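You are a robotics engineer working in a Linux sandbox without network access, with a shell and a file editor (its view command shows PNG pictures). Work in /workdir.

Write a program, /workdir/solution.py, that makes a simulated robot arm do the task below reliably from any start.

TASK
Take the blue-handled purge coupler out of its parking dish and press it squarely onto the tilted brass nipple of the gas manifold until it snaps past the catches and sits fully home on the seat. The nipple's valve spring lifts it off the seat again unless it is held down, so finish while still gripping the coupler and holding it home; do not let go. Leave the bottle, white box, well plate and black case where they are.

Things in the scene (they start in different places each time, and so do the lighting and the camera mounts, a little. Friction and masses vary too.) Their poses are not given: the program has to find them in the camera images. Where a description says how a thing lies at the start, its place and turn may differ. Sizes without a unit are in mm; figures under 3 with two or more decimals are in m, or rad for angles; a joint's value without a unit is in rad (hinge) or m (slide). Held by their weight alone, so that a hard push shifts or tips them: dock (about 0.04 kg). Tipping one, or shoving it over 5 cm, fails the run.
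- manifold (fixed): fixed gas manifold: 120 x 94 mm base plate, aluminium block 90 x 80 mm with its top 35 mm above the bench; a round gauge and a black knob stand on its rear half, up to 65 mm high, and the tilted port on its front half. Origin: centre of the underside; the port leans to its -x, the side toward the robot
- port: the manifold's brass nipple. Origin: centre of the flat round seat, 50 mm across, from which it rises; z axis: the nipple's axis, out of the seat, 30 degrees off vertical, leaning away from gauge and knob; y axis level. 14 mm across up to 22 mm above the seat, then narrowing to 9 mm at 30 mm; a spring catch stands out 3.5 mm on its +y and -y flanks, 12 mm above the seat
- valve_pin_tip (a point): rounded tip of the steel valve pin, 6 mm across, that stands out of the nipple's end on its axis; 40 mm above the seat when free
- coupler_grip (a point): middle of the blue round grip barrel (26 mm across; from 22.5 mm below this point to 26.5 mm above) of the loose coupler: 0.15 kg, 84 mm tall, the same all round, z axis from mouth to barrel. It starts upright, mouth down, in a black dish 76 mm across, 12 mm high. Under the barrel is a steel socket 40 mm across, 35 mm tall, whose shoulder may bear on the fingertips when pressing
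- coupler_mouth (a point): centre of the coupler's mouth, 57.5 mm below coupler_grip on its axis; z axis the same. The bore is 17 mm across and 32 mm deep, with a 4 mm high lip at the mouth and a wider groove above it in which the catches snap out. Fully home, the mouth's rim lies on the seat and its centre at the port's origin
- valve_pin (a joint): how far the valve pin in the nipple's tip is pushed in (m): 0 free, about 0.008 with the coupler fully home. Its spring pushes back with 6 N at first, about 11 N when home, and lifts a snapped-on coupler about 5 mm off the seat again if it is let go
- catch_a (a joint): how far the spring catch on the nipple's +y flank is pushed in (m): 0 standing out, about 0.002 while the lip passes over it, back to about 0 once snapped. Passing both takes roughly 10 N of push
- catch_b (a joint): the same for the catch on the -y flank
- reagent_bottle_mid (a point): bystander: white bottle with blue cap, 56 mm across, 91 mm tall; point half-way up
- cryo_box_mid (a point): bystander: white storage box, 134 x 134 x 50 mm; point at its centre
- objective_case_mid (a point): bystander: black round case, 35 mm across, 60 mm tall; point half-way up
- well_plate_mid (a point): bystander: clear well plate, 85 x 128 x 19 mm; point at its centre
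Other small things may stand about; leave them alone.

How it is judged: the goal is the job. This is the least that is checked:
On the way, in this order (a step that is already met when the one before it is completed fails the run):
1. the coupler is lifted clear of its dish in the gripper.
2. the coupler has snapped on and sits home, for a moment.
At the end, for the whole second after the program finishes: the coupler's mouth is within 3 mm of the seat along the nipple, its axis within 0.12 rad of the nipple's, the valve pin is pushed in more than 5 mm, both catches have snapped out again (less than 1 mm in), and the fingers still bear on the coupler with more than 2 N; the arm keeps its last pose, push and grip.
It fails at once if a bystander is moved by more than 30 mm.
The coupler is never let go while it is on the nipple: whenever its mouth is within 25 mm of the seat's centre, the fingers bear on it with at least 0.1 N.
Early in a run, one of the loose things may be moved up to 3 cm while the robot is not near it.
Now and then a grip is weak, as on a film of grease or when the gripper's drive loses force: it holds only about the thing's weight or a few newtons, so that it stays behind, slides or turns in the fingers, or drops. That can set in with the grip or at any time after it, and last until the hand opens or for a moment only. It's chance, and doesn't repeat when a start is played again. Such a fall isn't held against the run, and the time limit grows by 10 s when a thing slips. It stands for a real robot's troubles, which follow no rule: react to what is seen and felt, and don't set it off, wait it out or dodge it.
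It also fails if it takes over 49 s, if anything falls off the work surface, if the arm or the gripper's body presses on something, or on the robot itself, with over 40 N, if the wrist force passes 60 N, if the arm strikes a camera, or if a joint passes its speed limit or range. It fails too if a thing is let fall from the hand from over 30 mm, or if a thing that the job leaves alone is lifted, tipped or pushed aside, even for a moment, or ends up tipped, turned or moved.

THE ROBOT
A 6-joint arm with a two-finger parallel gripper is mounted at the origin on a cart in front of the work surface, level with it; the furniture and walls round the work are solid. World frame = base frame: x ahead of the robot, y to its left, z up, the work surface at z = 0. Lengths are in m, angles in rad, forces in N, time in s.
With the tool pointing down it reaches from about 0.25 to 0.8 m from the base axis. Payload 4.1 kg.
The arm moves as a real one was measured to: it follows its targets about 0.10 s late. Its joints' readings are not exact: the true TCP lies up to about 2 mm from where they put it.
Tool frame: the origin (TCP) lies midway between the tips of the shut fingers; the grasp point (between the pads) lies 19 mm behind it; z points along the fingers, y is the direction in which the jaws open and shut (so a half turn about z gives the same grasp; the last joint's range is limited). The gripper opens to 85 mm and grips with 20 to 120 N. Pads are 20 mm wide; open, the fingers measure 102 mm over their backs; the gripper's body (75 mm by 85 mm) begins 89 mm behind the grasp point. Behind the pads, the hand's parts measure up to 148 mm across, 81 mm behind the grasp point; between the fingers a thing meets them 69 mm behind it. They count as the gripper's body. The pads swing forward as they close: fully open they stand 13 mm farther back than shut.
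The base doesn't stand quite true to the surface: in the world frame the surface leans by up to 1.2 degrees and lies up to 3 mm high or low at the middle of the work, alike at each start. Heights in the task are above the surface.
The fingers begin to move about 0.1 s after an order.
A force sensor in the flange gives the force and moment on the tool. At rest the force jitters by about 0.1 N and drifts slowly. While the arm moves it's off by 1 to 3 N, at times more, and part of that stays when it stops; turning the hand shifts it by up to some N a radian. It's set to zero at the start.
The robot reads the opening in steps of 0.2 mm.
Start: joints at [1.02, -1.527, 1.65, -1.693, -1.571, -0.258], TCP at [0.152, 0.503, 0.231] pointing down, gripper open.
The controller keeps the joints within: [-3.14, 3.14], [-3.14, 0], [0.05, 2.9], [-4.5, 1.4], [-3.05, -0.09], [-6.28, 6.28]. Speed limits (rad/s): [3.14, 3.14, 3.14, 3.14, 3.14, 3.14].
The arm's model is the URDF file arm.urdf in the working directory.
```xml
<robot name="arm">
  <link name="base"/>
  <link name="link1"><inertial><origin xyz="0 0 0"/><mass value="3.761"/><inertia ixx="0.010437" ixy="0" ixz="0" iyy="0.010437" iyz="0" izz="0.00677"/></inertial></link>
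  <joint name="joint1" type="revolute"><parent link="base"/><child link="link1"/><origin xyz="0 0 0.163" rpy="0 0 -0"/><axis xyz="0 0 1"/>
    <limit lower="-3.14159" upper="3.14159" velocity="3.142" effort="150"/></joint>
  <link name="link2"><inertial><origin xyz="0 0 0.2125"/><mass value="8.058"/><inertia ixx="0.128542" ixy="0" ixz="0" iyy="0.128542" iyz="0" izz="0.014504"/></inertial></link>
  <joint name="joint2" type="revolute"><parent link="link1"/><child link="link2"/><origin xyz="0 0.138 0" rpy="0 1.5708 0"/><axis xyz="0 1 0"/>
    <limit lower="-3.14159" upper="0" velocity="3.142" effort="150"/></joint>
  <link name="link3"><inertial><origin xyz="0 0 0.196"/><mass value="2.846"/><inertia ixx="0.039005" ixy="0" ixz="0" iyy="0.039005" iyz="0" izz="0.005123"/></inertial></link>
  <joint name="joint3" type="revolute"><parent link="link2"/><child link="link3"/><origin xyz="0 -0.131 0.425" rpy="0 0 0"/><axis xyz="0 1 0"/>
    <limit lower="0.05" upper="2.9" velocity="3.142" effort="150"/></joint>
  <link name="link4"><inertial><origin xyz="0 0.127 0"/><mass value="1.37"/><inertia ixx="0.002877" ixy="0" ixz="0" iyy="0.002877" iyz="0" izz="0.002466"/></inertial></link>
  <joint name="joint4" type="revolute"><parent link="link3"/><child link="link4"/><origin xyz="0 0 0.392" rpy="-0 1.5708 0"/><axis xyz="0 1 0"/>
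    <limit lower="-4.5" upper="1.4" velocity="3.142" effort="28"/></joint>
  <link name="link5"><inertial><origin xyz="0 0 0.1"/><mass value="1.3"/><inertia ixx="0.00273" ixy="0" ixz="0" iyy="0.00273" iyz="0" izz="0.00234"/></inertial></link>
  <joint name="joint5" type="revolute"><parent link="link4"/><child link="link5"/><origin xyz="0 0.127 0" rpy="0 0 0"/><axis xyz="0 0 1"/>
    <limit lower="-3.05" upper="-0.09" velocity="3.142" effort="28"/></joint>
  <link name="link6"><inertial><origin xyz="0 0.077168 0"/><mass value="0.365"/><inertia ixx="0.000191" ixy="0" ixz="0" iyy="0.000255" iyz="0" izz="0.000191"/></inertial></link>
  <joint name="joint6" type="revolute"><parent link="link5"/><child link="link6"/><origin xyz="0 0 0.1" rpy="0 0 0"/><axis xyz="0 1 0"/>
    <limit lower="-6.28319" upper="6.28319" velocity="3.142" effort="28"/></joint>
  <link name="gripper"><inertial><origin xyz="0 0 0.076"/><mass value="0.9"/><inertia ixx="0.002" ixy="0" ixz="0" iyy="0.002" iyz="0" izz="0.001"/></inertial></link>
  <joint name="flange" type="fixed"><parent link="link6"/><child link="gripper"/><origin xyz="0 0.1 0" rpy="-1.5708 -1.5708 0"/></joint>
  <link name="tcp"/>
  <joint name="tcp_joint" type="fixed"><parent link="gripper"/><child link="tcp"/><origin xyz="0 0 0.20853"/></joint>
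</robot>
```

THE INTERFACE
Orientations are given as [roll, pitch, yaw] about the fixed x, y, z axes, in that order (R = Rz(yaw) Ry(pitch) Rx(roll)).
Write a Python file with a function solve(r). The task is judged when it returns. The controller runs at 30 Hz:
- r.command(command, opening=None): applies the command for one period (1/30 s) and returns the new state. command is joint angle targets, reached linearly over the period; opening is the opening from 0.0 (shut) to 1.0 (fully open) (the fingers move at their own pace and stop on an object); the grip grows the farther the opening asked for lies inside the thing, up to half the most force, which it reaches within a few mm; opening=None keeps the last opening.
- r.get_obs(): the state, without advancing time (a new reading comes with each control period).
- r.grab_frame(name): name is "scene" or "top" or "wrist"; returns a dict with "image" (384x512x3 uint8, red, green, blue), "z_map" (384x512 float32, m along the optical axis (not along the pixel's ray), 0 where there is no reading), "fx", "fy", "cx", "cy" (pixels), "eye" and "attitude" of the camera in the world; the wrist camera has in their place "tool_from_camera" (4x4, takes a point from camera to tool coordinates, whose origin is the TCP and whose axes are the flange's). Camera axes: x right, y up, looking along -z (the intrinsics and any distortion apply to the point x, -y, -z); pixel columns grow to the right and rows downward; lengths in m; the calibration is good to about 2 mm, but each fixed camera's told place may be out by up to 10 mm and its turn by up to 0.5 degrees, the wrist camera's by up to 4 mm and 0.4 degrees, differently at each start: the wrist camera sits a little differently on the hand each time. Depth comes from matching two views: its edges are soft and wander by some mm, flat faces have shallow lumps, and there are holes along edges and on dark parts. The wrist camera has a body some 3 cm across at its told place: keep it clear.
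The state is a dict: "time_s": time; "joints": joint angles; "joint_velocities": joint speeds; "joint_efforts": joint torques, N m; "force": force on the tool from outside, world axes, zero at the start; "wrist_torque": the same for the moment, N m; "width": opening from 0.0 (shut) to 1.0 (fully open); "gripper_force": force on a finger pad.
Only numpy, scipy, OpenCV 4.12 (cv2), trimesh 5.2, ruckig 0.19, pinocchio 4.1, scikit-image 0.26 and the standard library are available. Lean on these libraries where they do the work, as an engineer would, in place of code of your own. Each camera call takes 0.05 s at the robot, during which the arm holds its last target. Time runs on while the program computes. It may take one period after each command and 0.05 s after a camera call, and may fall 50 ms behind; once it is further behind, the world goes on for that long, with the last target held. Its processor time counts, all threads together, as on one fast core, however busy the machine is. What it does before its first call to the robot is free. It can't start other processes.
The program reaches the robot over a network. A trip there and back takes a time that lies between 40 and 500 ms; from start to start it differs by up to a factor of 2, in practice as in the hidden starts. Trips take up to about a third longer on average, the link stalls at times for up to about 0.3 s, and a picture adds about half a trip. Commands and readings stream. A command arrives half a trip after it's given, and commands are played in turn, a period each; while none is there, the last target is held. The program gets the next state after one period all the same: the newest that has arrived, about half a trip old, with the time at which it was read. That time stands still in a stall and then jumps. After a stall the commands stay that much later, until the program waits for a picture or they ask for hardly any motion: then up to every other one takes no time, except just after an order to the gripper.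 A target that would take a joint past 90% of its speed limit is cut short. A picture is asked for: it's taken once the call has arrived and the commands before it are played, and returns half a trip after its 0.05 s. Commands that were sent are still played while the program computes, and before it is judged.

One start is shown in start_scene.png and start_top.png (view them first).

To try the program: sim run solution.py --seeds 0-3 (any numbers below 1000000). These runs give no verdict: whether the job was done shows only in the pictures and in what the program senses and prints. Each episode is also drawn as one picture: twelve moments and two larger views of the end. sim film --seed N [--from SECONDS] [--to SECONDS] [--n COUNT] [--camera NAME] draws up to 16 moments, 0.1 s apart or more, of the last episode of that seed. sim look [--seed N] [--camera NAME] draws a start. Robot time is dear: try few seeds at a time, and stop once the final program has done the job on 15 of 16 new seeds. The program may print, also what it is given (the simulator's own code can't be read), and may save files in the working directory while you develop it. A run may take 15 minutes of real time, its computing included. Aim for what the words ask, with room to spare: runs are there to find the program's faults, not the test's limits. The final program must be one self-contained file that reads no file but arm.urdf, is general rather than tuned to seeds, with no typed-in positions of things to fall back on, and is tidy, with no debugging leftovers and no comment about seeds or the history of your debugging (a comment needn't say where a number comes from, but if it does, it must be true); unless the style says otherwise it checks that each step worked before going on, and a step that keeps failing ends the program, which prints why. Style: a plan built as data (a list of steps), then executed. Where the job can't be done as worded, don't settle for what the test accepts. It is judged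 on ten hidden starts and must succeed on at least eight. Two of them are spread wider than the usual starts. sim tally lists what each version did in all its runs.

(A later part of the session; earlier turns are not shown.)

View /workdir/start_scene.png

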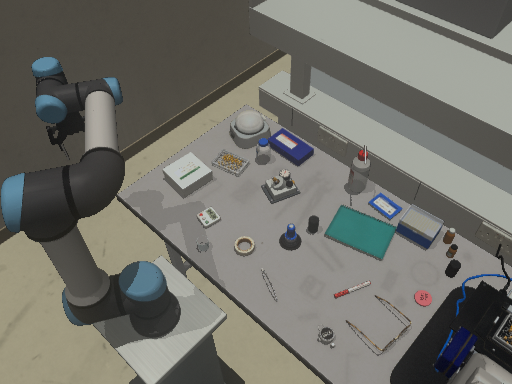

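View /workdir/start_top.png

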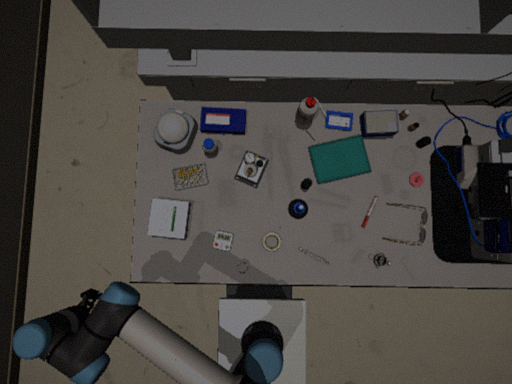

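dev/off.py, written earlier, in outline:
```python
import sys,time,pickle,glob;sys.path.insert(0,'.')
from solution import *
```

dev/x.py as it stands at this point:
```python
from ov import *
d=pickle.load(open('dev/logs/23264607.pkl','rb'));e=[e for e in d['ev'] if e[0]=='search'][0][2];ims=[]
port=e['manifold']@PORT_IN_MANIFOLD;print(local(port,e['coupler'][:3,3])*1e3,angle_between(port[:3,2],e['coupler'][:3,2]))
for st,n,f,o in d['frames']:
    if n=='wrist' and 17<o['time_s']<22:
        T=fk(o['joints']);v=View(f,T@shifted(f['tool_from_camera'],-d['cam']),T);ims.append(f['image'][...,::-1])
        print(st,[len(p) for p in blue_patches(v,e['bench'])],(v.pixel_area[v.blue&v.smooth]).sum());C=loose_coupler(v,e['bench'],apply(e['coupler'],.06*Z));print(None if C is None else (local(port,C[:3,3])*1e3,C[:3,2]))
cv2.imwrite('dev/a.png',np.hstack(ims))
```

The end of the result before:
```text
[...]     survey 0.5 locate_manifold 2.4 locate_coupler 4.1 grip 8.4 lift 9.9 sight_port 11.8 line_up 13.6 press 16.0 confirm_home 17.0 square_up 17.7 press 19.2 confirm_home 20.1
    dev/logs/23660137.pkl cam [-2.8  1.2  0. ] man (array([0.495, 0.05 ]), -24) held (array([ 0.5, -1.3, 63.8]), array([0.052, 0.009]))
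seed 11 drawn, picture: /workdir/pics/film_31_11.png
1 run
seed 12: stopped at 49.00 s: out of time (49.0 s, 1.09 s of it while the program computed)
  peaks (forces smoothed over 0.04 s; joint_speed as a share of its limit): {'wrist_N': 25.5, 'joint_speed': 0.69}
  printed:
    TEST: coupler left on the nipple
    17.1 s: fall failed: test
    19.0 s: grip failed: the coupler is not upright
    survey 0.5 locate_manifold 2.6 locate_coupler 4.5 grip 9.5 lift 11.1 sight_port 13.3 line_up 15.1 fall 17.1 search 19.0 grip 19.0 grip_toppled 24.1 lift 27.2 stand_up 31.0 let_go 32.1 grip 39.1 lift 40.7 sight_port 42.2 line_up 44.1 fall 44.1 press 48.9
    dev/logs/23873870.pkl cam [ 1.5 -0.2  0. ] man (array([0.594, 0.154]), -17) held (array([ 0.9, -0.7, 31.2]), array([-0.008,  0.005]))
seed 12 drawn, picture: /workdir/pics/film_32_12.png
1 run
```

```bash
cd /workdir; awk 'length>120{print FILENAME": "FNR}' solution.py; sed -n '1,/^class Job/p' solution.py; sed -n '/^def allowed_lead/,/^def let_go/p' solution.py
```

```text
"""Take the purge coupler from its dish, press it home on the manifold's nipple and hold it there.

The fixed cameras say roughly where things are; the wrist camera's depth, fitted to solid models,
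says exactly. The held coupler and the port are measured in one picture, so that errors of the
camera's mount cancel. Contacts are made by feel. PLAN and RECOVERY, at the end, list the steps.

Units are m, rad, N and s. Poses are 4x4 matrices. The coupler's frame has its origin in the mouth
and z toward the barrel.
"""
from collections import Counter, namedtuple

import cv2
import numpy as np
import pinocchio as pin
import ruckig
from scipy import ndimage
from scipy.optimize import least_squares
from scipy.spatial import cKDTree
from scipy.spatial.distance import cdist
from scipy.spatial.transform import Rotation

cv2.setNumThreads(1)

PERIOD = 1 / 30
X, Y, Z = np.eye(3)

# Robot
JOINT_LOW = np.array([-3.14, -3.14, 0.05, -4.5, -3.05, -6.28]) + 0.03
JOINT_HIGH = np.array([3.14, 0.0, 2.9, 1.4, -0.09, 6.28]) - 0.03
JOINT_SPEED = 2.2
ARM_STIFFNESS = 26e3           # N/m, pressing on the seat
LINK_RADIUS = 0.06
JAW_SPAN = 0.085
PAD_HALF_WIDTH = 0.010
GRASP_DEPTH = 0.019            # from the TCP back to the middle of the pads
JAWS_CLEAR, JAWS_LOOSE, JAWS_TIGHT = 0.056, 0.031, 0.008
JAWS_EMPTY = 0.015             # a narrower reading means that the coupler is not between the pads
FIRM_GRIP = 40.0               # least pad force of a sound grip

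# Coupler
SOCKET_RADIUS, SHOULDER = 0.020, 0.035
BARREL_RADIUS, COUPLER_LENGTH = 0.013, 0.084
DISH_HEIGHT = 0.012

# Motion
TRAVEL_HEIGHT = 0.17           # of the TCP above the bench
CARRY_HEIGHT = 0.15            # the same, with the coupler's mouth above bottle and manifold
PIN_HEIGHT = 0.040             # of the valve pin's tip above the seat
AIM_HEIGHT = 0.060             # of the mouth above the seat, clear of the valve pin
HOLD_FORCE = 22.0              # twice the valve spring's push when home
MAX_TRIES = 3


class Fault(Exception):
    """A step's check failed; the subclass selects the recovery."""


class Unseen(Fault):
    """The coupler is not where it was expected."""


class Toppled(Fault):
    """The coupler is not standing upright."""


class Missed(Fault):
    """The grip did not take; the coupler is still on its support."""


class Slipped(Fault):
    """The coupler is in the hand, but not held as it should be."""


class Dropped(Fault):
    """The coupler has left the hand."""


class Jammed(Fault):
    """The coupler did not go home."""


class Unseated(Fault):
    """The coupler has snapped on, but sits askew or is not held down."""


# ---------------------------------------------------------------- poses

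def unit(v):
    return v / np.linalg.norm(v)


def angle_between(a, b):
    return np.arccos(np.clip(unit(a) @ unit(b), -1, 1))


def make_pose(origin, z=Z, x=X):
    """The pose with the given z axis whose x axis is as near to x as it can be."""
    z = unit(z)
    y = unit(np.cross(z, x))
    pose = np.eye(4)
    pose[:3] = np.column_stack([np.cross(y, z), y, z, origin])
    return pose


def shifted(pose, offset):
    """The pose moved by an offset in its parent's axes."""
    return make_pose(offset) @ pose


def apply(pose, points):
    return points @ pose[:3, :3].T + pose[:3, 3]


def local(pose, points):
    return (points - pose[:3, 3]) @ pose[:3, :3]


def heading(yaw):
    return np.array([np.cos(yaw), np.sin(yaw), 0.0])


# ---------------------------------------------------------------- solid models (signed distances)

PORT_TILT = np.radians(30)
PORT_IN_MANIFOLD = make_pose([-0.0165, 0, 0.0553], np.array([-np.sin(PORT_TILT), 0, np.cos(PORT_TILT)]))
# The fits' mean error across the port, measured by touching the nipple with the bore's walls.
AIM_CORRECTION = make_pose([0.0012, 0.0010, 0])


def box(p, centre, half):
    d = np.abs(p - centre) - half
    return np.linalg.norm(np.maximum(d, 0), axis=1) + np.minimum(d.max(axis=1), 0)


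def cylinder(p, radius, bottom, top, centre=(0, 0)):
    radial = np.hypot(p[:, 0] - centre[0], p[:, 1] - centre[1]) - radius
    axial = np.maximum(bottom - p[:, 2], p[:, 2] - top)
    return np.hypot(np.maximum(radial, 0), np.maximum(axial, 0)) + np.minimum(np.maximum(radial, axial), 0)


def manifold_shape(p):
    """The manifold and the bench under it."""
    q = local(PORT_IN_MANIFOLD, p)
    return np.min([
        p[:, 2],                                                                # bench
        box(p, 0, [0.060, 0.047, 0.006]),                                       # plate
        box(p, 0, [0.045, 0.040, 0.035]),                                       # block
        cylinder(p, 0.0195, 0, 0.065, (0.022, 0.018)),                          # gauge
        cylinder(p, 0.0115, 0, 0.052, (0.022, -0.021)),                         # knob
        cylinder(q, 0.025, -0.040, 0),                                          # seat
        cylinder(q, np.interp(q[:, 2], [0.022, 0.030], [0.007, 0.0045]), 0, 0.030),  # nipple
        cylinder(q, 0.003, 0, 0.039),                                           # valve pin
    ], axis=0)


def coupler_shape(p):
    rounding = 0.003
    barrel = cylinder(p, BARREL_RADIUS - rounding, SHOULDER, COUPLER_LENGTH + 0.001 - rounding) - rounding
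    return np.minimum(cylinder(p, SOCKET_RADIUS, 0, SHOULDER), barrel)


def hand_shape(p, opening):
    """An envelope of the hand and its camera, in the tool frame."""
    p = np.column_stack([p[:, 0], np.abs(p[:, 1]), p[:, 2]])
    return np.min([
        box(p, [0, opening / 2 + 0.005, -0.025], [0.011, 0.005, 0.025]),        # fingers
        box(p, [0, opening / 2 + 0.020, -0.080], [0.020, 0.020, 0.030]),        # linkages
        box(p, [0, 0, -0.160], [0.040, 0.045, 0.055]),                          # body
        box(p, [0.070, 0, -0.190], [0.020, 0.035, 0.020]),                      # camera
    ], axis=0)


def fit_shape(shape, points, guess, pivot, turn_axes=3, count=1500):
    """The pose near the guess that puts the points on the shape; turn_axes=2 keeps the spin about z."""
    points = local(guess, points[::1 + len(points) // count])

    def correction(x):
        turn = Rotation.from_rotvec(np.r_[x[3:], np.zeros(3 - turn_axes)]).as_matrix()
        pose = make_pose(x[:3] + pivot - turn @ pivot)
        pose[:3, :3] = turn
        return pose

    x = np.zeros(3 + turn_axes)
    for loss, scale in (("soft_l1", 0.002), ("cauchy", 0.0006)):
        x = least_squares(lambda x: shape(local(correction(x), points)), x, loss=loss, f_scale=scale,
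                          x_scale=[1] * 3 + [30] * turn_axes, ftol=1e-4, max_nfev=15).x
    return guess @ correction(x)


def on_surface(shape, pose, points):
    return np.abs(shape(local(pose, points))) < 0.002


# ---------------------------------------------------------------- perception

class View:
    """One picture as world points, with their colours and pixel places."""

    def __init__(self, frame, camera, tool=None):
        depth = frame["z_map"]
        self.tool = tool
        self.seen = depth > 0
        rows, cols = np.nonzero(self.seen)
        d = depth[self.seen]
        self.points = apply(camera, np.column_stack(
            [(cols - frame["cx"]) / frame["fx"] * d, (frame["cy"] - rows) / frame["fy"] * d, -d]))
        self.pixel_area = d ** 2 / (frame["fx"] * frame["fy"])
        self.colours = frame["image"][self.seen].astype(np.float32)
        red, green, blue = self.colours.T
        self.blue = (blue > 1.5 * red) & (blue > 1.2 * green) & (blue > red + 15)
        step = cv2.morphologyEx(depth, cv2.MORPH_GRADIENT, np.ones((3, 3), np.uint8))
        self.smooth = step[self.seen] < 0.03 * d

    def scenery(self):
        """Which of a wrist picture's points are sound and lie beyond the hand."""
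        return self.smooth & (local(self.tool, self.points)[:, 2] > 0.005)


def in_workspace(points):
    return (points[:, 0] > 0.22) & (np.hypot(points[:, 0], points[:, 1]) < 0.85) & (np.abs(points[:, 2]) < 0.16)


def fit_bench(points, prior, bands):
    """A frame in the bench's surface, z up: a plane fit in ever narrower bands round the commonest height."""
    points = points[in_workspace(points)][::5]
    design = np.column_stack([points[:, :2], np.ones(len(points))])
    heights = local(prior, points)[:, 2]
    counts, edges = np.histogram(heights, np.arange(-0.025, 0.025, 0.002))
    heights -= edges[counts.argmax()] + 0.001
    for band in bands:
        near = np.abs(heights) < band
        plane = np.linalg.lstsq(design[near], points[near, 2], rcond=None)[0]
        heights = points[:, 2] - design @ plane
    return make_pose([0, 0, plane[2]], np.array([-plane[0], -plane[1], 1]))


class Grid:
    """A raster over the bench."""
    CELL, CORNER, SIZE = 0.004, np.array([0.1, -0.9]), (220, 450)

    @classmethod
    def heights(cls, points):
        """The highest point in each cell, NaN where there is none."""
        cells = cls.cell(points)
        inside = ((cells >= 0) & (cells < cls.SIZE)).all(axis=1)
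        heights = np.full(cls.SIZE, np.nan, np.float32)
        np.fmax.at(heights, tuple(cells[inside].T), points[inside, 2].astype(np.float32))
        return heights

    @classmethod
    def cell(cls, points):
        return np.round((points[..., :2] - cls.CORNER) / cls.CELL).astype(int)

    @classmethod
    def place(cls, cells):
        return np.insert(cls.CORNER + cls.CELL * np.asarray(cells), 2, 0, axis=-1)


def height_template(shape, radius):
    """The shape's height map as a fixed camera's blurred depth would show it."""
    side = np.arange(-radius, radius + 1) * Grid.CELL
    levels = np.arange(0.001, 0.095, 0.002)
    space = np.stack(np.meshgrid(side, side, levels, indexing="ij"), axis=-1)
    solid = shape(space.reshape(-1, 3)).reshape(space.shape[:3]) < 0
    return ndimage.gaussian_filter((solid * levels).max(axis=2), 1).astype(np.float32)


MANIFOLD_YAWS = np.arange(-90, 91, 10)
MANIFOLD_TEMPLATE = height_template(manifold_shape, 17)
COUPLER_TEMPLATE = height_template(coupler_shape, 11)


def height_map(view, bench):
    """Heights above the bench, with small gaps filled in."""
    heights = Grid.heights(local(bench, view.points[np.abs(view.points[:, 2]) < 0.25]))
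    gap, nearest = ndimage.distance_transform_edt(np.isnan(heights), return_indices=True)
    return cv2.GaussianBlur(np.where(gap < 4, heights[tuple(nearest)], 0).astype(np.float32), None, 0.8)


def mismatch(heights, template):
    """The squared difference from the template centred on each cell."""
    return np.pad(cv2.matchTemplate(heights, template, cv2.TM_SQDIFF), len(template) // 2, constant_values=np.inf)


def manifold_candidates(heights, bench):
    """Rough poses of the manifold in a height map, the best match first."""
    errors = np.array([mismatch(heights, ndimage.rotate(MANIFOLD_TEMPLATE, yaw, reshape=False, order=1))
                       for yaw in MANIFOLD_YAWS])
    cells = np.indices(Grid.SIZE).reshape(2, -1).T
    errors[:, ~in_workspace(Grid.place(cells)).reshape(Grid.SIZE)] = np.inf
    radius = len(MANIFOLD_TEMPLATE) // 2
    poses = []
    for _ in range(MAX_TRIES):
        turn, row, col = np.unravel_index(errors.argmin(), errors.shape)
        poses.append(bench @ make_pose(Grid.place([row, col]), Z, heading(np.radians(MANIFOLD_YAWS[turn]))))
        errors[:, row - radius:row + radius, col - radius:col + radius] = np.inf
    return poses


def blue_patches(view, bench, near=None):
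    """Point sets of the blue patches on the bench that are about the size of the coupler's barrel."""
    chosen = view.blue & in_workspace(view.points) & (local(bench, view.points)[:, 2] > 0.004)
    if view.tool is not None:
        chosen &= view.smooth
    if near is not None:
        chosen &= np.linalg.norm(view.points - near, axis=1) < 0.1
    mask = np.zeros(view.seen.shape, np.uint8)
    mask[view.seen] = chosen
    reach = 3 if view.tool is None else 7   # pixels; bridges the barrel's black rings
    labels = cv2.connectedComponents(cv2.dilate(mask, np.ones((reach, reach), np.uint8)))[1][view.seen][chosen]
    points, area = view.points[chosen], view.pixel_area[chosen]
    return [points[labels == k] for k in np.unique(labels) if 1.5e-4 < area[labels == k].sum() < 3e-3]


def parked_coupler_candidates(view, heights, bench):
    """Places of blue patches where the height map looks like the standing coupler, the best match first."""
    errors = ndimage.minimum_filter(mismatch(heights, COUPLER_TEMPLATE), 7)
    bare_bench = (COUPLER_TEMPLATE ** 2).sum()
    places = [np.median(patch, axis=0) for patch in blue_patches(view, bench)]
    scored = [(errors[tuple(Grid.cell(place))], place) for place in places]
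    return [place for error, place in sorted(scored, key=lambda item: item[0]) if error < 1.5 * bare_bench]


def fit_coupler(points, barrel, guesses):
    """The coupler pose that explains the most points and nearly all the blue ones, or None."""
    best, best_count = None, 100
    for pose in guesses:
        for margin, sample in ((0.015, 400), (0.003, 1500)):
            p = local(pose, points)
            near = points[(coupler_shape(p) < margin) & (p[:, 2] > DISH_HEIGHT + 0.003)]
            if len(near) > 50:
                pose = fit_shape(coupler_shape, near, pose, 0.05 * Z, turn_axes=2, count=sample)
        count = on_surface(coupler_shape, pose, points).sum()
        if count > best_count and on_surface(coupler_shape, pose, barrel).mean() > 0.8:
            best, best_count = pose, count
    return best


def loose_coupler(view, bench, place):
    """The pose of the coupler, standing or lying, near a place in a wrist picture, or None."""
    up = bench[:3, 2]
    raised = view.points[view.scenery() & (local(bench, view.points)[:, 2] > DISH_HEIGHT + 0.002)]
    for barrel in sorted(blue_patches(view, bench, place), key=lambda p: np.linalg.norm(p.mean(axis=0) - place)):
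        middle = barrel.mean(axis=0)
        points = raised[np.linalg.norm(raised - middle, axis=1) < 0.09]
        heights = local(bench, barrel)[:, 2]
        top = np.percentile(heights, 95)
        pose = None
        if top > 0.06:
            standing = make_pose(barrel[heights > top - 0.004].mean(axis=0) - COUPLER_LENGTH * up, up)
            pose = fit_coupler(points, barrel, [standing])
        if pose is None:
            along = np.linalg.svd(barrel - middle, full_matrices=False)[2][0]
            lying = [make_pose(middle - 0.01 * up - 0.058 * axis, axis, up + 0.01 * X) for axis in (along, -along)]
            pose = fit_coupler(points, barrel, lying)
        if pose is not None:
            return pose
    return None


def held_coupler(view, expected, width):
    """The pose of the coupler in the tool frame, or None if it is not seen between the fingers."""
    p = local(view.tool, view.points)
    fingers = (np.abs(p[:, 1]) > width / 2 - 0.002) & (np.abs(p[:, 0]) < 0.014) & (p[:, 2] < 0.003)
    between = (view.smooth & ~fingers & (np.abs(p[:, 1]) < 0.021) & (p[:, 2] > -0.062)
               & (np.linalg.norm(p, axis=1) < 0.09))
    barrel = p[between & view.blue]
    if len(barrel) < 100:
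        return None
    middle = barrel.mean(axis=0)
    pose = fit_coupler(p[between], barrel, [expected])
    if pose is None:
        axes = [np.array([np.sin(turn), 0, -np.cos(turn)]) for turn in (0, -0.7, 0.7)]
        pose = fit_coupler(p[between], barrel, [make_pose(middle * [1, 0, 1] - 0.065 * a, a) for a in axes])
    return pose


def fit_manifold(view, guess):
    """The manifold's pose in a wrist picture, or None if the picture does not show it there."""
    points = view.points[view.scenery()]
    pose = guess
    for margin, count in ((0.015, 500), (0.004, 3000)):
        p = local(pose, points)
        near = points[(box(p, 0, [0.060, 0.047, 0.080]) < 0.015) & (manifold_shape(p) < margin)]
        if len(near) < 1000:
            return None
        pose = fit_shape(manifold_shape, near, pose, 0.04 * Z, count=count)
    p = local(pose, points)
    block = points[box(p, 0, [0.042, 0.037, 0.075]) < 0]
    return pose if len(block) > 500 and on_surface(manifold_shape, pose, block).mean() > 0.8 else None


def mount_error(view):
    """How far the open fingers appear from where they are, across the tool."""
    p = local(view.tool, view.points)
    pads = p[(box(p, [0, 0, -0.048], [0.016, 0.051, 0.017]) < 0) & (np.abs(p[:, 1]) > 0.034)]
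    front = np.percentile(pads[:, 0], 90)
    faces = pads[np.abs(pads[:, 0] - front + PAD_HALF_WIDTH) < 0.004, 1]
    middle = (np.median(faces[faces > 0]) + np.median(faces[faces < 0])) / 2
    edge_blur = 0.001
    return np.clip(np.nan_to_num([front + edge_blur - PAD_HALF_WIDTH, middle, 0]), -0.006, 0.006)


# ---------------------------------------------------------------- the robot

class Arm:
    def __init__(self, robot):
        self.model = pin.buildModelFromUrdf("arm.urdf")
        self.data = self.model.createData()
        self.tcp = self.model.getFrameId("tcp")
        self.robot = robot
        self.state = robot.get_obs()
        self.home = np.array(self.state["joints"])
        self.target = self.home.copy()
        self.fresh = True
        self.jaws = JAW_SPAN
        self.carrying = False
        self.last_held_at = None
        self.camera_error = np.zeros(3)

    def forward(self, joints):
        pin.framesForwardKinematics(self.model, self.data, np.asarray(joints))
        return self.data.oMf[self.tcp].homogeneous.copy()

    def skeleton(self, joints):
        """Points along the axes of the base and upper arm, of the forearm, and of the wrist and hand."""
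        tool = self.forward(joints)
        shoulder, upper, elbow, wrist1, wrist2, wrist3 = (self.data.oMi[k].translation.copy() for k in range(1, 7))
        upper_end = self.data.oMi[2].act(np.array([0, 0, np.linalg.norm(elbow - shoulder)]))
        chains = ([np.zeros(3), shoulder, upper, upper_end], [elbow, wrist1],
                  [wrist1, wrist2, wrist3, apply(tool, -0.21 * Z)])
        return [np.vstack([np.linspace(a, b, 8) for a, b in zip(chain, chain[1:])]) for chain in chains]

    def inverse(self, pose, seed):
        joints = np.array(seed)
        for _ in range(60):
            now = self.forward(joints)
            error = np.r_[pose[:3, 3] - now[:3, 3], pin.log3(pose[:3, :3] @ now[:3, :3].T)]
            if np.abs(error).max() < 1e-6:
                if np.all((joints > JOINT_LOW) & (joints < JOINT_HIGH)):
                    return joints
                break
            jacobian = pin.computeFrameJacobian(self.model, self.data, joints, self.tcp, pin.LOCAL_WORLD_ALIGNED)
            step = np.linalg.lstsq(jacobian, error, rcond=1e-4)[0]
            joints += step * min(1, 0.3 / np.abs(step).max())
        raise Fault(f"the arm cannot reach {pose[:3, 3].round(3)}")

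    def posture(self, pose):
        """Joints for a pose on the start's branch (elbow up), with the last joint unwound."""
        seed = self.home.copy()
        seed[0] = np.arctan2(pose[1, 3], pose[0, 3]) - 0.25
        yaw = np.arctan2(pose[1, 0], pose[0, 0])
        seed[5] = (seed[0] - yaw + 1.5 * np.pi) % (2 * np.pi) - 1.5 * np.pi
        return self.inverse(pose, seed)

    @property
    def commanded(self):
        return self.forward(self.target)

    @property
    def measured(self):
        return self.forward(self.state["joints"])

    @property
    def width(self):
        return self.state["width"] * JAW_SPAN

    def tick(self, joints=None):
        """Run one control period."""
        if joints is not None:
            self.target = joints
        before = self.state["time_s"]
        self.state = self.robot.command(self.target, self.jaws / JAW_SPAN)
        self.fresh = self.state["time_s"] > before
        if self.carrying and self.state["gripper_force"] > 1 and self.width > JAWS_EMPTY:
            self.last_held_at = self.measured[:3, 3]
        if self.carrying and self.width < JAWS_EMPTY:
            self.carrying = False
            raise Dropped("the fingers have closed on nothing")

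    def wait_for(self, condition, timeout):
        for _ in range(round(timeout / PERIOD)):
            self.tick()
            if condition():
                return True
        return False

    def settle(self):
        """Wait until the arm is at its target or, bent by a contact, at rest beside it."""
        if self.wait_for(lambda: np.abs(self.state["joints"] - self.target).max() < 4e-4, 0.5):
            return
        self.wait_for(lambda: self.fresh and np.abs(self.state["joint_velocities"]).max() < 0.006, 1.5)

    def mean_force(self, readings=5):
        forces = []
        while len(forces) < readings:
            self.tick()
            if self.fresh:
                forces.append(self.state["force"])
        return np.mean(forces, axis=0)

    def set_jaws(self, opening):
        """Move the fingers, gently, and wait until they are there or bear on something."""
        for self.jaws in np.linspace(self.width, opening, 8):
            self.tick()
        closing = opening < self.width
        self.wait_for(lambda: abs(self.width - opening) < 0.002
                      or (closing and self.state["gripper_force"] > FIRM_GRIP), 1.0)

    def follow(self, path, length, speed, acceleration):
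        """Play a joint path, given at even steps, with a jerk-limited speed profile."""
        joint_span = max(np.abs(np.diff(path, axis=0)).max() * (len(path) - 1), 1e-6)
        length = max(length, 1e-6)
        order = ruckig.InputParameter(1)
        order.target_position = [1.0]
        order.max_velocity = [min(speed / length, JOINT_SPEED / joint_span, 20)]
        order.max_acceleration = [min(acceleration / length, 3 * JOINT_SPEED / joint_span, 100)]
        order.max_jerk = [8 * order.max_acceleration[0]]
        profile = ruckig.Trajectory(1)
        ruckig.Ruckig(1).calculate(order, profile)
        knots = np.linspace(0, 1, len(path))
        for time in np.arange(PERIOD, profile.duration + PERIOD, PERIOD):
            s = profile.at_time(min(time, profile.duration))[0][0]
            self.tick(np.array([np.interp(s, knots, joint) for joint in path.T]))

    def move(self, pose, speed=0.35, acceleration=1.0):
        """Move the TCP along a straight line."""
        start = self.commanded
        offset = pose[:3, 3] - start[:3, 3]
        turn = pin.log3(pose[:3, :3] @ start[:3, :3].T)
        path = [self.target]
        for s in np.linspace(0, 1, 31)[1:]:
            between = shifted(start, s * offset)
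            between[:3, :3] = pin.exp3(s * turn) @ start[:3, :3]
            path.append(self.inverse(between, path[-1]))
        self.follow(np.array(path), np.linalg.norm(offset), speed, acceleration)

    def swing(self, pose):
        """Move in joint space, between two poses well above the bench."""
        distance = np.linalg.norm(pose[:3, 3] - self.commanded[:3, 3])
        self.follow(np.array([self.target, self.posture(pose)]), distance, 0.6, 1.5)

    def touch(self, direction, distance, speed=0.006, force=4.0):
        """Creep along a direction and stop where something resists; returns whether something did."""
        self.settle()
        rest = self.mean_force(3)
        start, travelled, waited = self.commanded, 0.0, 0.0
        while waited < 0.4:
            reached = (self.measured[:3, 3] - start[:3, 3]) @ direction
            if (rest - self.state["force"]) @ direction > force:
                self.tick(self.inverse(shifted(start, reached * direction), self.target))
                return True
            if travelled >= distance or (self.fresh and travelled > reached + 0.002):
                waited += PERIOD
            elif self.fresh:
                travelled, waited = travelled + speed * PERIOD, 0.0
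            self.tick(self.inverse(shifted(start, travelled * direction), self.target))
        return False

    def look(self):
        """A wrist picture, taken at rest."""
        self.settle()
        frame = self.robot.grab_frame("wrist")
        self.tick()
        tool = self.measured
        return View(frame, tool @ shifted(frame["tool_from_camera"], -self.camera_error), tool)

    def overview(self, name):
        """A picture from a fixed camera."""
        frame = self.robot.grab_frame(name)
        camera = make_pose(frame["eye"])
        camera[:3, :3] = Rotation.from_euler("xyz", frame["attitude"]).as_matrix()
        return View(frame, camera)


class Job:
def allowed_lead(gap, push):
    """How far the command may run ahead of the newest reading; this bounds the force however late readings are.

    The seat is near when the gap is small or, should the coupler have slid unseen, when the valve spring is felt.
    A gap well below zero means that the coupler is sliding back up to the fingertips.
    """
    by_gap = np.interp(gap, [-0.005, -0.003, 0.002, 0.010, 0.034], [0.002, 0.0012, 0.0012, 0.003, 0.004])
    return min(by_gap, np.interp(push, [3.5, 7.5], [0.004, 0.0012]))


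def press(job):
    """Slide down the nipple, yielding sideways, until the seat bears the holding force."""
    arm, port = job.arm, job.port
    start = arm.commanded
    offset = np.zeros(3)
    lowest = SHOULDER - 0.010 - local(port, start[:3, 3])[2]
    bearing, steady = False, 0.0
    for _ in range(round(18 / PERIOD)):
        force = (arm.state["force"] - job.rest_force) @ port[:3, :3]
        push, gap = force[2], job.mouth_in_port()[2]
        reached = (arm.measured[:3, 3] - start[:3, 3]) @ port[:3, 2]
        if arm.fresh:
            sideways = force[:2] - np.clip(force[:2], -2.5, 2.5)
            offset[:2] += np.clip(0.0002 * sideways, -0.002, 0.002) * PERIOD
            if bearing:
                offset[2] -= np.clip(1.5 * (HOLD_FORCE - push) / ARM_STIFFNESS, -0.002, 0.002) * PERIOD
                bearing = push > 0.55 * HOLD_FORCE
            elif push > 0.8 * HOLD_FORCE:
                offset[2] = reached - HOLD_FORCE / ARM_STIFFNESS
                bearing = True
            else:
                offset[2] = min(offset[2], max(offset[2] - 0.014 * PERIOD, reached - allowed_lead(gap, push)))
        steady = steady + PERIOD if bearing and abs(push - HOLD_FORCE) < 3 else 0.0
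        if steady > 0.4:
            return
        if offset[2] < lowest:
            raise Jammed("the coupler met no seat")
        if np.abs(offset[:2]).max() > 0.007 or np.linalg.norm(force[:2]) > 25:
            raise Jammed(f"the coupler caught {gap * 1000:.0f} mm above the seat")
        arm.tick(arm.inverse(shifted(start, port[:3, :3] @ offset), arm.target))
    raise Jammed("the push does not settle")


def confirm_home(job):
    """See the mouth on the seat, and feel the push and the grip."""
    arm, port = job.arm, job.port
    view = arm.look()
    job.measure_grip(view)
    coupler = view.tool @ job.held
    mouth = local(port, coupler[:3, 3])
    tilt = angle_between(coupler[:3, 2], port[:3, 2])
    push = (arm.mean_force() - job.rest_force) @ port[:3, 2]
    report = (f"mouth {mouth[2] * 1000:.1f} mm above the seat, {np.hypot(*mouth[:2]) * 1000:.1f} mm off its centre, "
              f"tilt {tilt:.3f} rad, push {push:.0f} N, grip {arm.state['gripper_force']:.0f} N")
    if mouth[2] > 0.006 or np.hypot(*mouth[:2]) > 0.006:
        raise Jammed(report)
    if mouth[2] > 0.0015 or tilt > 0.045 or push < 0.7 * HOLD_FORCE:
        raise Unseated(report)
    if arm.state["gripper_force"] < 3:
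        raise Fault(report)
    print("home:", report)


# ---------------------------------------------------------------- steps of the recoveries

def let_go(job):
```

```bash
cd /workdir; python - <<'E'
exec(open('dev/ed.py').read())
rep("X, Y, Z = np.eye(3)","X, _, Z = np.eye(3)")
rep("One picture as world points, with their colours and pixel places.","One picture as world points, marked by whether they are blue and whether they lie clear of depth edges.")
rep('''        self.colours = frame["image"][self.seen].astype(np.float32)
        red, green, blue = self.colours.T
''','''        red, green, blue = frame["image"][self.seen].astype(np.float32).T
''')
between("        if self.wait_for(lambda: np.abs(self.state[\"joints\"]","    def mean_force",'''        def error():
            return np.abs(self.state["joints"] - self.target).max()

        if not self.wait_for(lambda: error() < 4e-4, 0.5):
            self.wait_for(lambda: error() < 0.008 and np.abs(self.state["joint_velocities"]).max() < 0.006, 1.5)

''')
rep("        self.last_held_at = None\n        self.camera_error","        self.last_held_at = None     # where the TCP was when the pads last bore on the coupler\n        self.camera_error")
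rep("        self.fresh = True\n","        self.fresh = True            # whether the last period brought a new reading\n")
save()
E
cat > dev/x.py <<'E'
from off import *
class R:
    def get_obs(s): return {'joints':[1.02,-1.527,1.65,-1.693,-1.571,-.258]}
j=Job(R());j.bench=np.eye(4);j.held=make_pose([0,0,.034],-Z);ob=cKDTree([[5,5,5]])
for x in(.42,.46,.55,.72):
  for y in(-.2,0,.15,.3):
    o=[]
    for yw in(-50,-25,0,25,50):
        j.manifold=make_pose([x,y,0],Z,heading(np.radians(yw)));o.append(round(min(j.clearance(j.tool_over_port(h,a),.026,ob) for h,a in((0,0),(.072,.045),(.06,0)))*1e3))
    print(x,y,o)
E
python dev/x.py; sim run solution.py --seeds 100-103
```

```text
0.42 -0.2 [77, 58, 85, 142, 187]
0.42 0 [99, 45, 26, 60, 117]
0.42 0.15 [163, 102, 56, 46, 84]
0.42 0.3 [187, 176, 122, 98, 102]
0.46 -0.2 [100, 84, 104, 156, 187]
0.46 0 [122, 75, 54, 81, 138]
0.46 0.15 [179, 118, 82, 74, 108]
0.46 0.3 [187, 187, 138, 121, 128]
0.55 -0.2 [155, 145, 155, 187, 187]
0.55 0 [169, 128, 119, 139, 185]
0.55 0.15 [187, 161, 134, 137, 166]
0.55 0.3 [187, 187, 176, 169, 182]
0.72 -0.2 [187, 187, 187, 187, 187]
0.72 0 [187, 187, 187, 187, 187]
0.72 0.15 [187, 187, 187, 187, 187]
0.72 0.3 [187, 187, 187, 187, 187]
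seed 100: ran (22.03 s, 0.71 s of it while the program computed)
  peaks (forces smoothed over 0.04 s; joint_speed as a share of its limit): {'wrist_N': 27.97, 'joint_speed': 0.41}
  printed:
    home: mouth -1.0 mm above the seat, 0.5 mm off its centre, tilt 0.009 rad, push 21 N, grip 63 N
seed 101: ran (21.74 s, 0.92 s of it while the program computed)
  peaks (forces smoothed over 0.04 s; joint_speed as a share of its limit): {'wrist_N': 32.14, 'joint_speed': 0.46}
  printed:
    home: mouth -0.3 mm above the seat, 1.2 mm off its centre, tilt 0.009 rad, push 22 N, grip 64 N
seed 102: ran (23.37 s, 0.65 s of it while the program computed)
  peaks (forces smoothed over 0.04 s; joint_speed as a share of its limit): {'wrist_N': 36.72, 'joint_speed': 0.43}
  printed:
    8.8 s: gripping again: the fingers stopped at 25 mm with 17 N
    home: mouth -0.9 mm above the seat, 1.6 mm off its centre, tilt 0.018 rad, push 21 N, grip 63 N
seed 103: ran (21.42 s, 0.54 s of it while the program computed)
  peaks (forces smoothed over 0.04 s; joint_speed as a share of its limit): {'wrist_N': 33.11, 'joint_speed': 0.53}
  printed:
    home: mouth -0.5 mm above the seat, 0.5 mm off its centre, tilt 0.002 rad, push 21 N, grip 64 N
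seed 100 drawn, picture: /workdir/pics/film_36_100.png
seed 101 drawn, picture: /workdir/pics/film_36_101.png
seed 102 drawn, picture: /workdir/pics/film_36_102.png
seed 103 drawn, picture: /workdir/pics/film_36_103.png
4 run
```

View /workdir/pics/film_36_102.png

```bash
cd /workdir; sim run solution.py --seeds 104-109 | grep -v drawn
```

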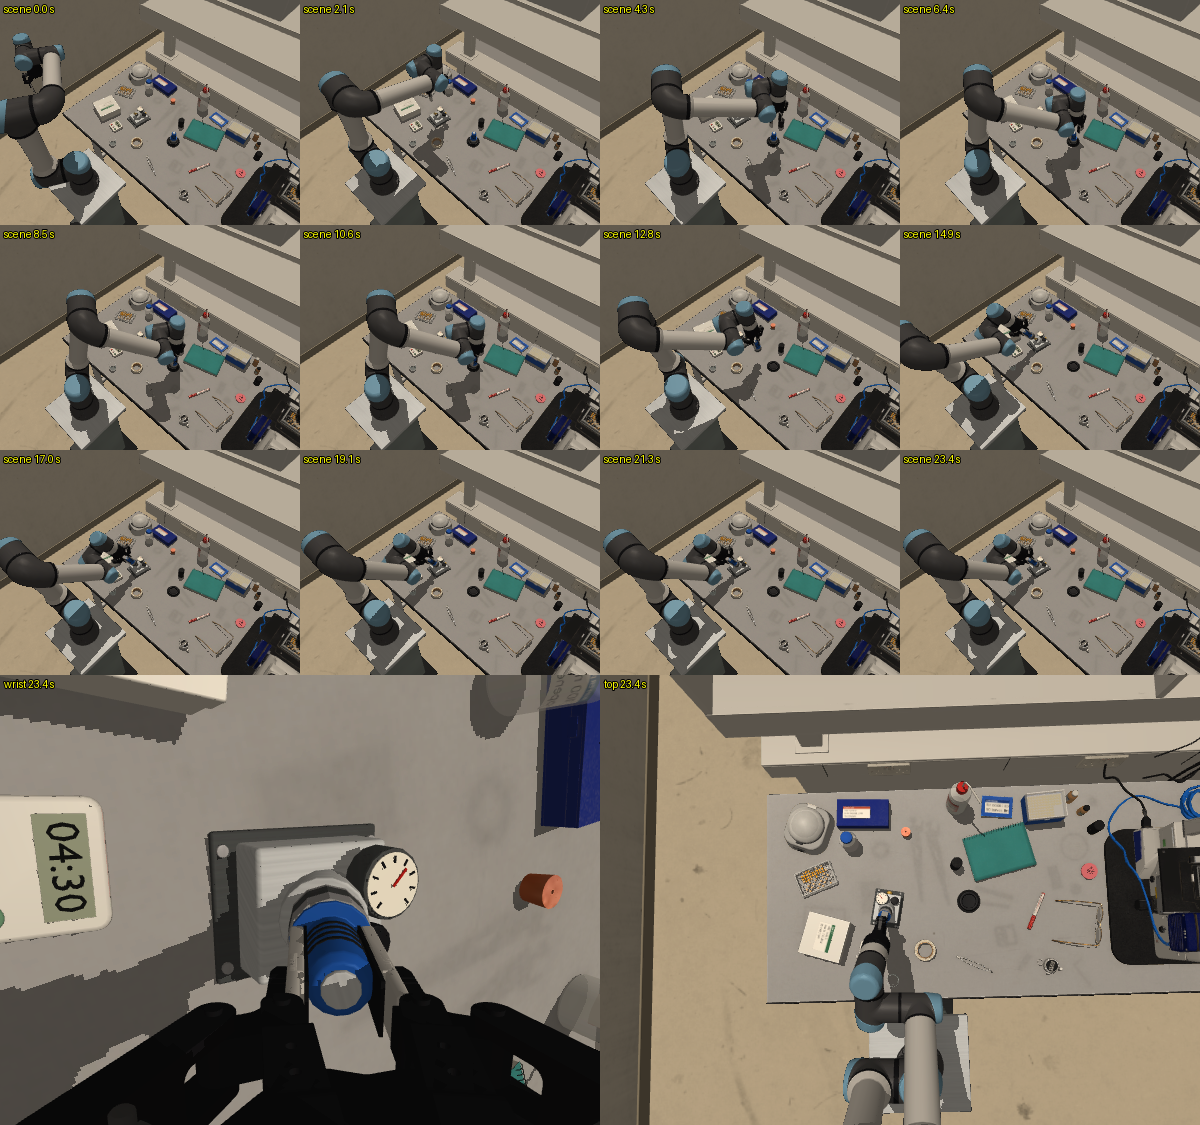

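```text
seed 104: ran (21.36 s, 1.06 s of it while the program computed)
  peaks (forces smoothed over 0.04 s; joint_speed as a share of its limit): {'wrist_N': 23.61, 'joint_speed': 0.45}
  printed:
    home: mouth -0.2 mm above the seat, 0.9 mm off its centre, tilt 0.008 rad, push 21 N, grip 63 N
seed 105: ran (22.36 s, 0.7 s of it while the program computed)
  peaks (forces smoothed over 0.04 s; joint_speed as a share of its limit): {'wrist_N': 31.71, 'joint_speed': 0.46}
  printed:
    home: mouth -0.7 mm above the seat, 1.0 mm off its centre, tilt 0.005 rad, push 21 N, grip 65 N
seed 106: ran (22.47 s, 0.68 s of it while the program computed)
  peaks (forces smoothed over 0.04 s; joint_speed as a share of its limit): {'wrist_N': 21.77, 'joint_speed': 0.48}
  printed:
    home: mouth -0.4 mm above the seat, 2.1 mm off its centre, tilt 0.020 rad, push 21 N, grip 63 N
seed 107: ran (20.44 s, 0.98 s of it while the program computed)
  peaks (forces smoothed over 0.04 s; joint_speed as a share of its limit): {'wrist_N': 33.38, 'joint_speed': 0.5}
  printed:
    home: mouth -0.8 mm above the seat, 1.1 mm off its centre, tilt 0.003 rad, push 21 N, grip 65 N
seed 108: ran (21.62 s, 0.71 s of it while the program computed)
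  peaks (forces smoothed over 0.04 s; joint_speed as a share of its limit): {'wrist_N': 47.16, 'joint_speed': 0.44}
  printed:
    home: mouth -1.1 mm above the seat, 1.4 mm off its centre, tilt 0.015 rad, push 22 N, grip 65 N
seed 109: ran (22.52 s, 0.61 s of it while the program computed)
  peaks (forces smoothed over 0.04 s; joint_speed as a share of its limit): {'wrist_N': 35.57, 'joint_speed': 0.41}
  printed:
    home: mouth -0.8 mm above the seat, 0.2 mm off its centre, tilt 0.008 rad, push 21 N, grip 63 N
6 run
```

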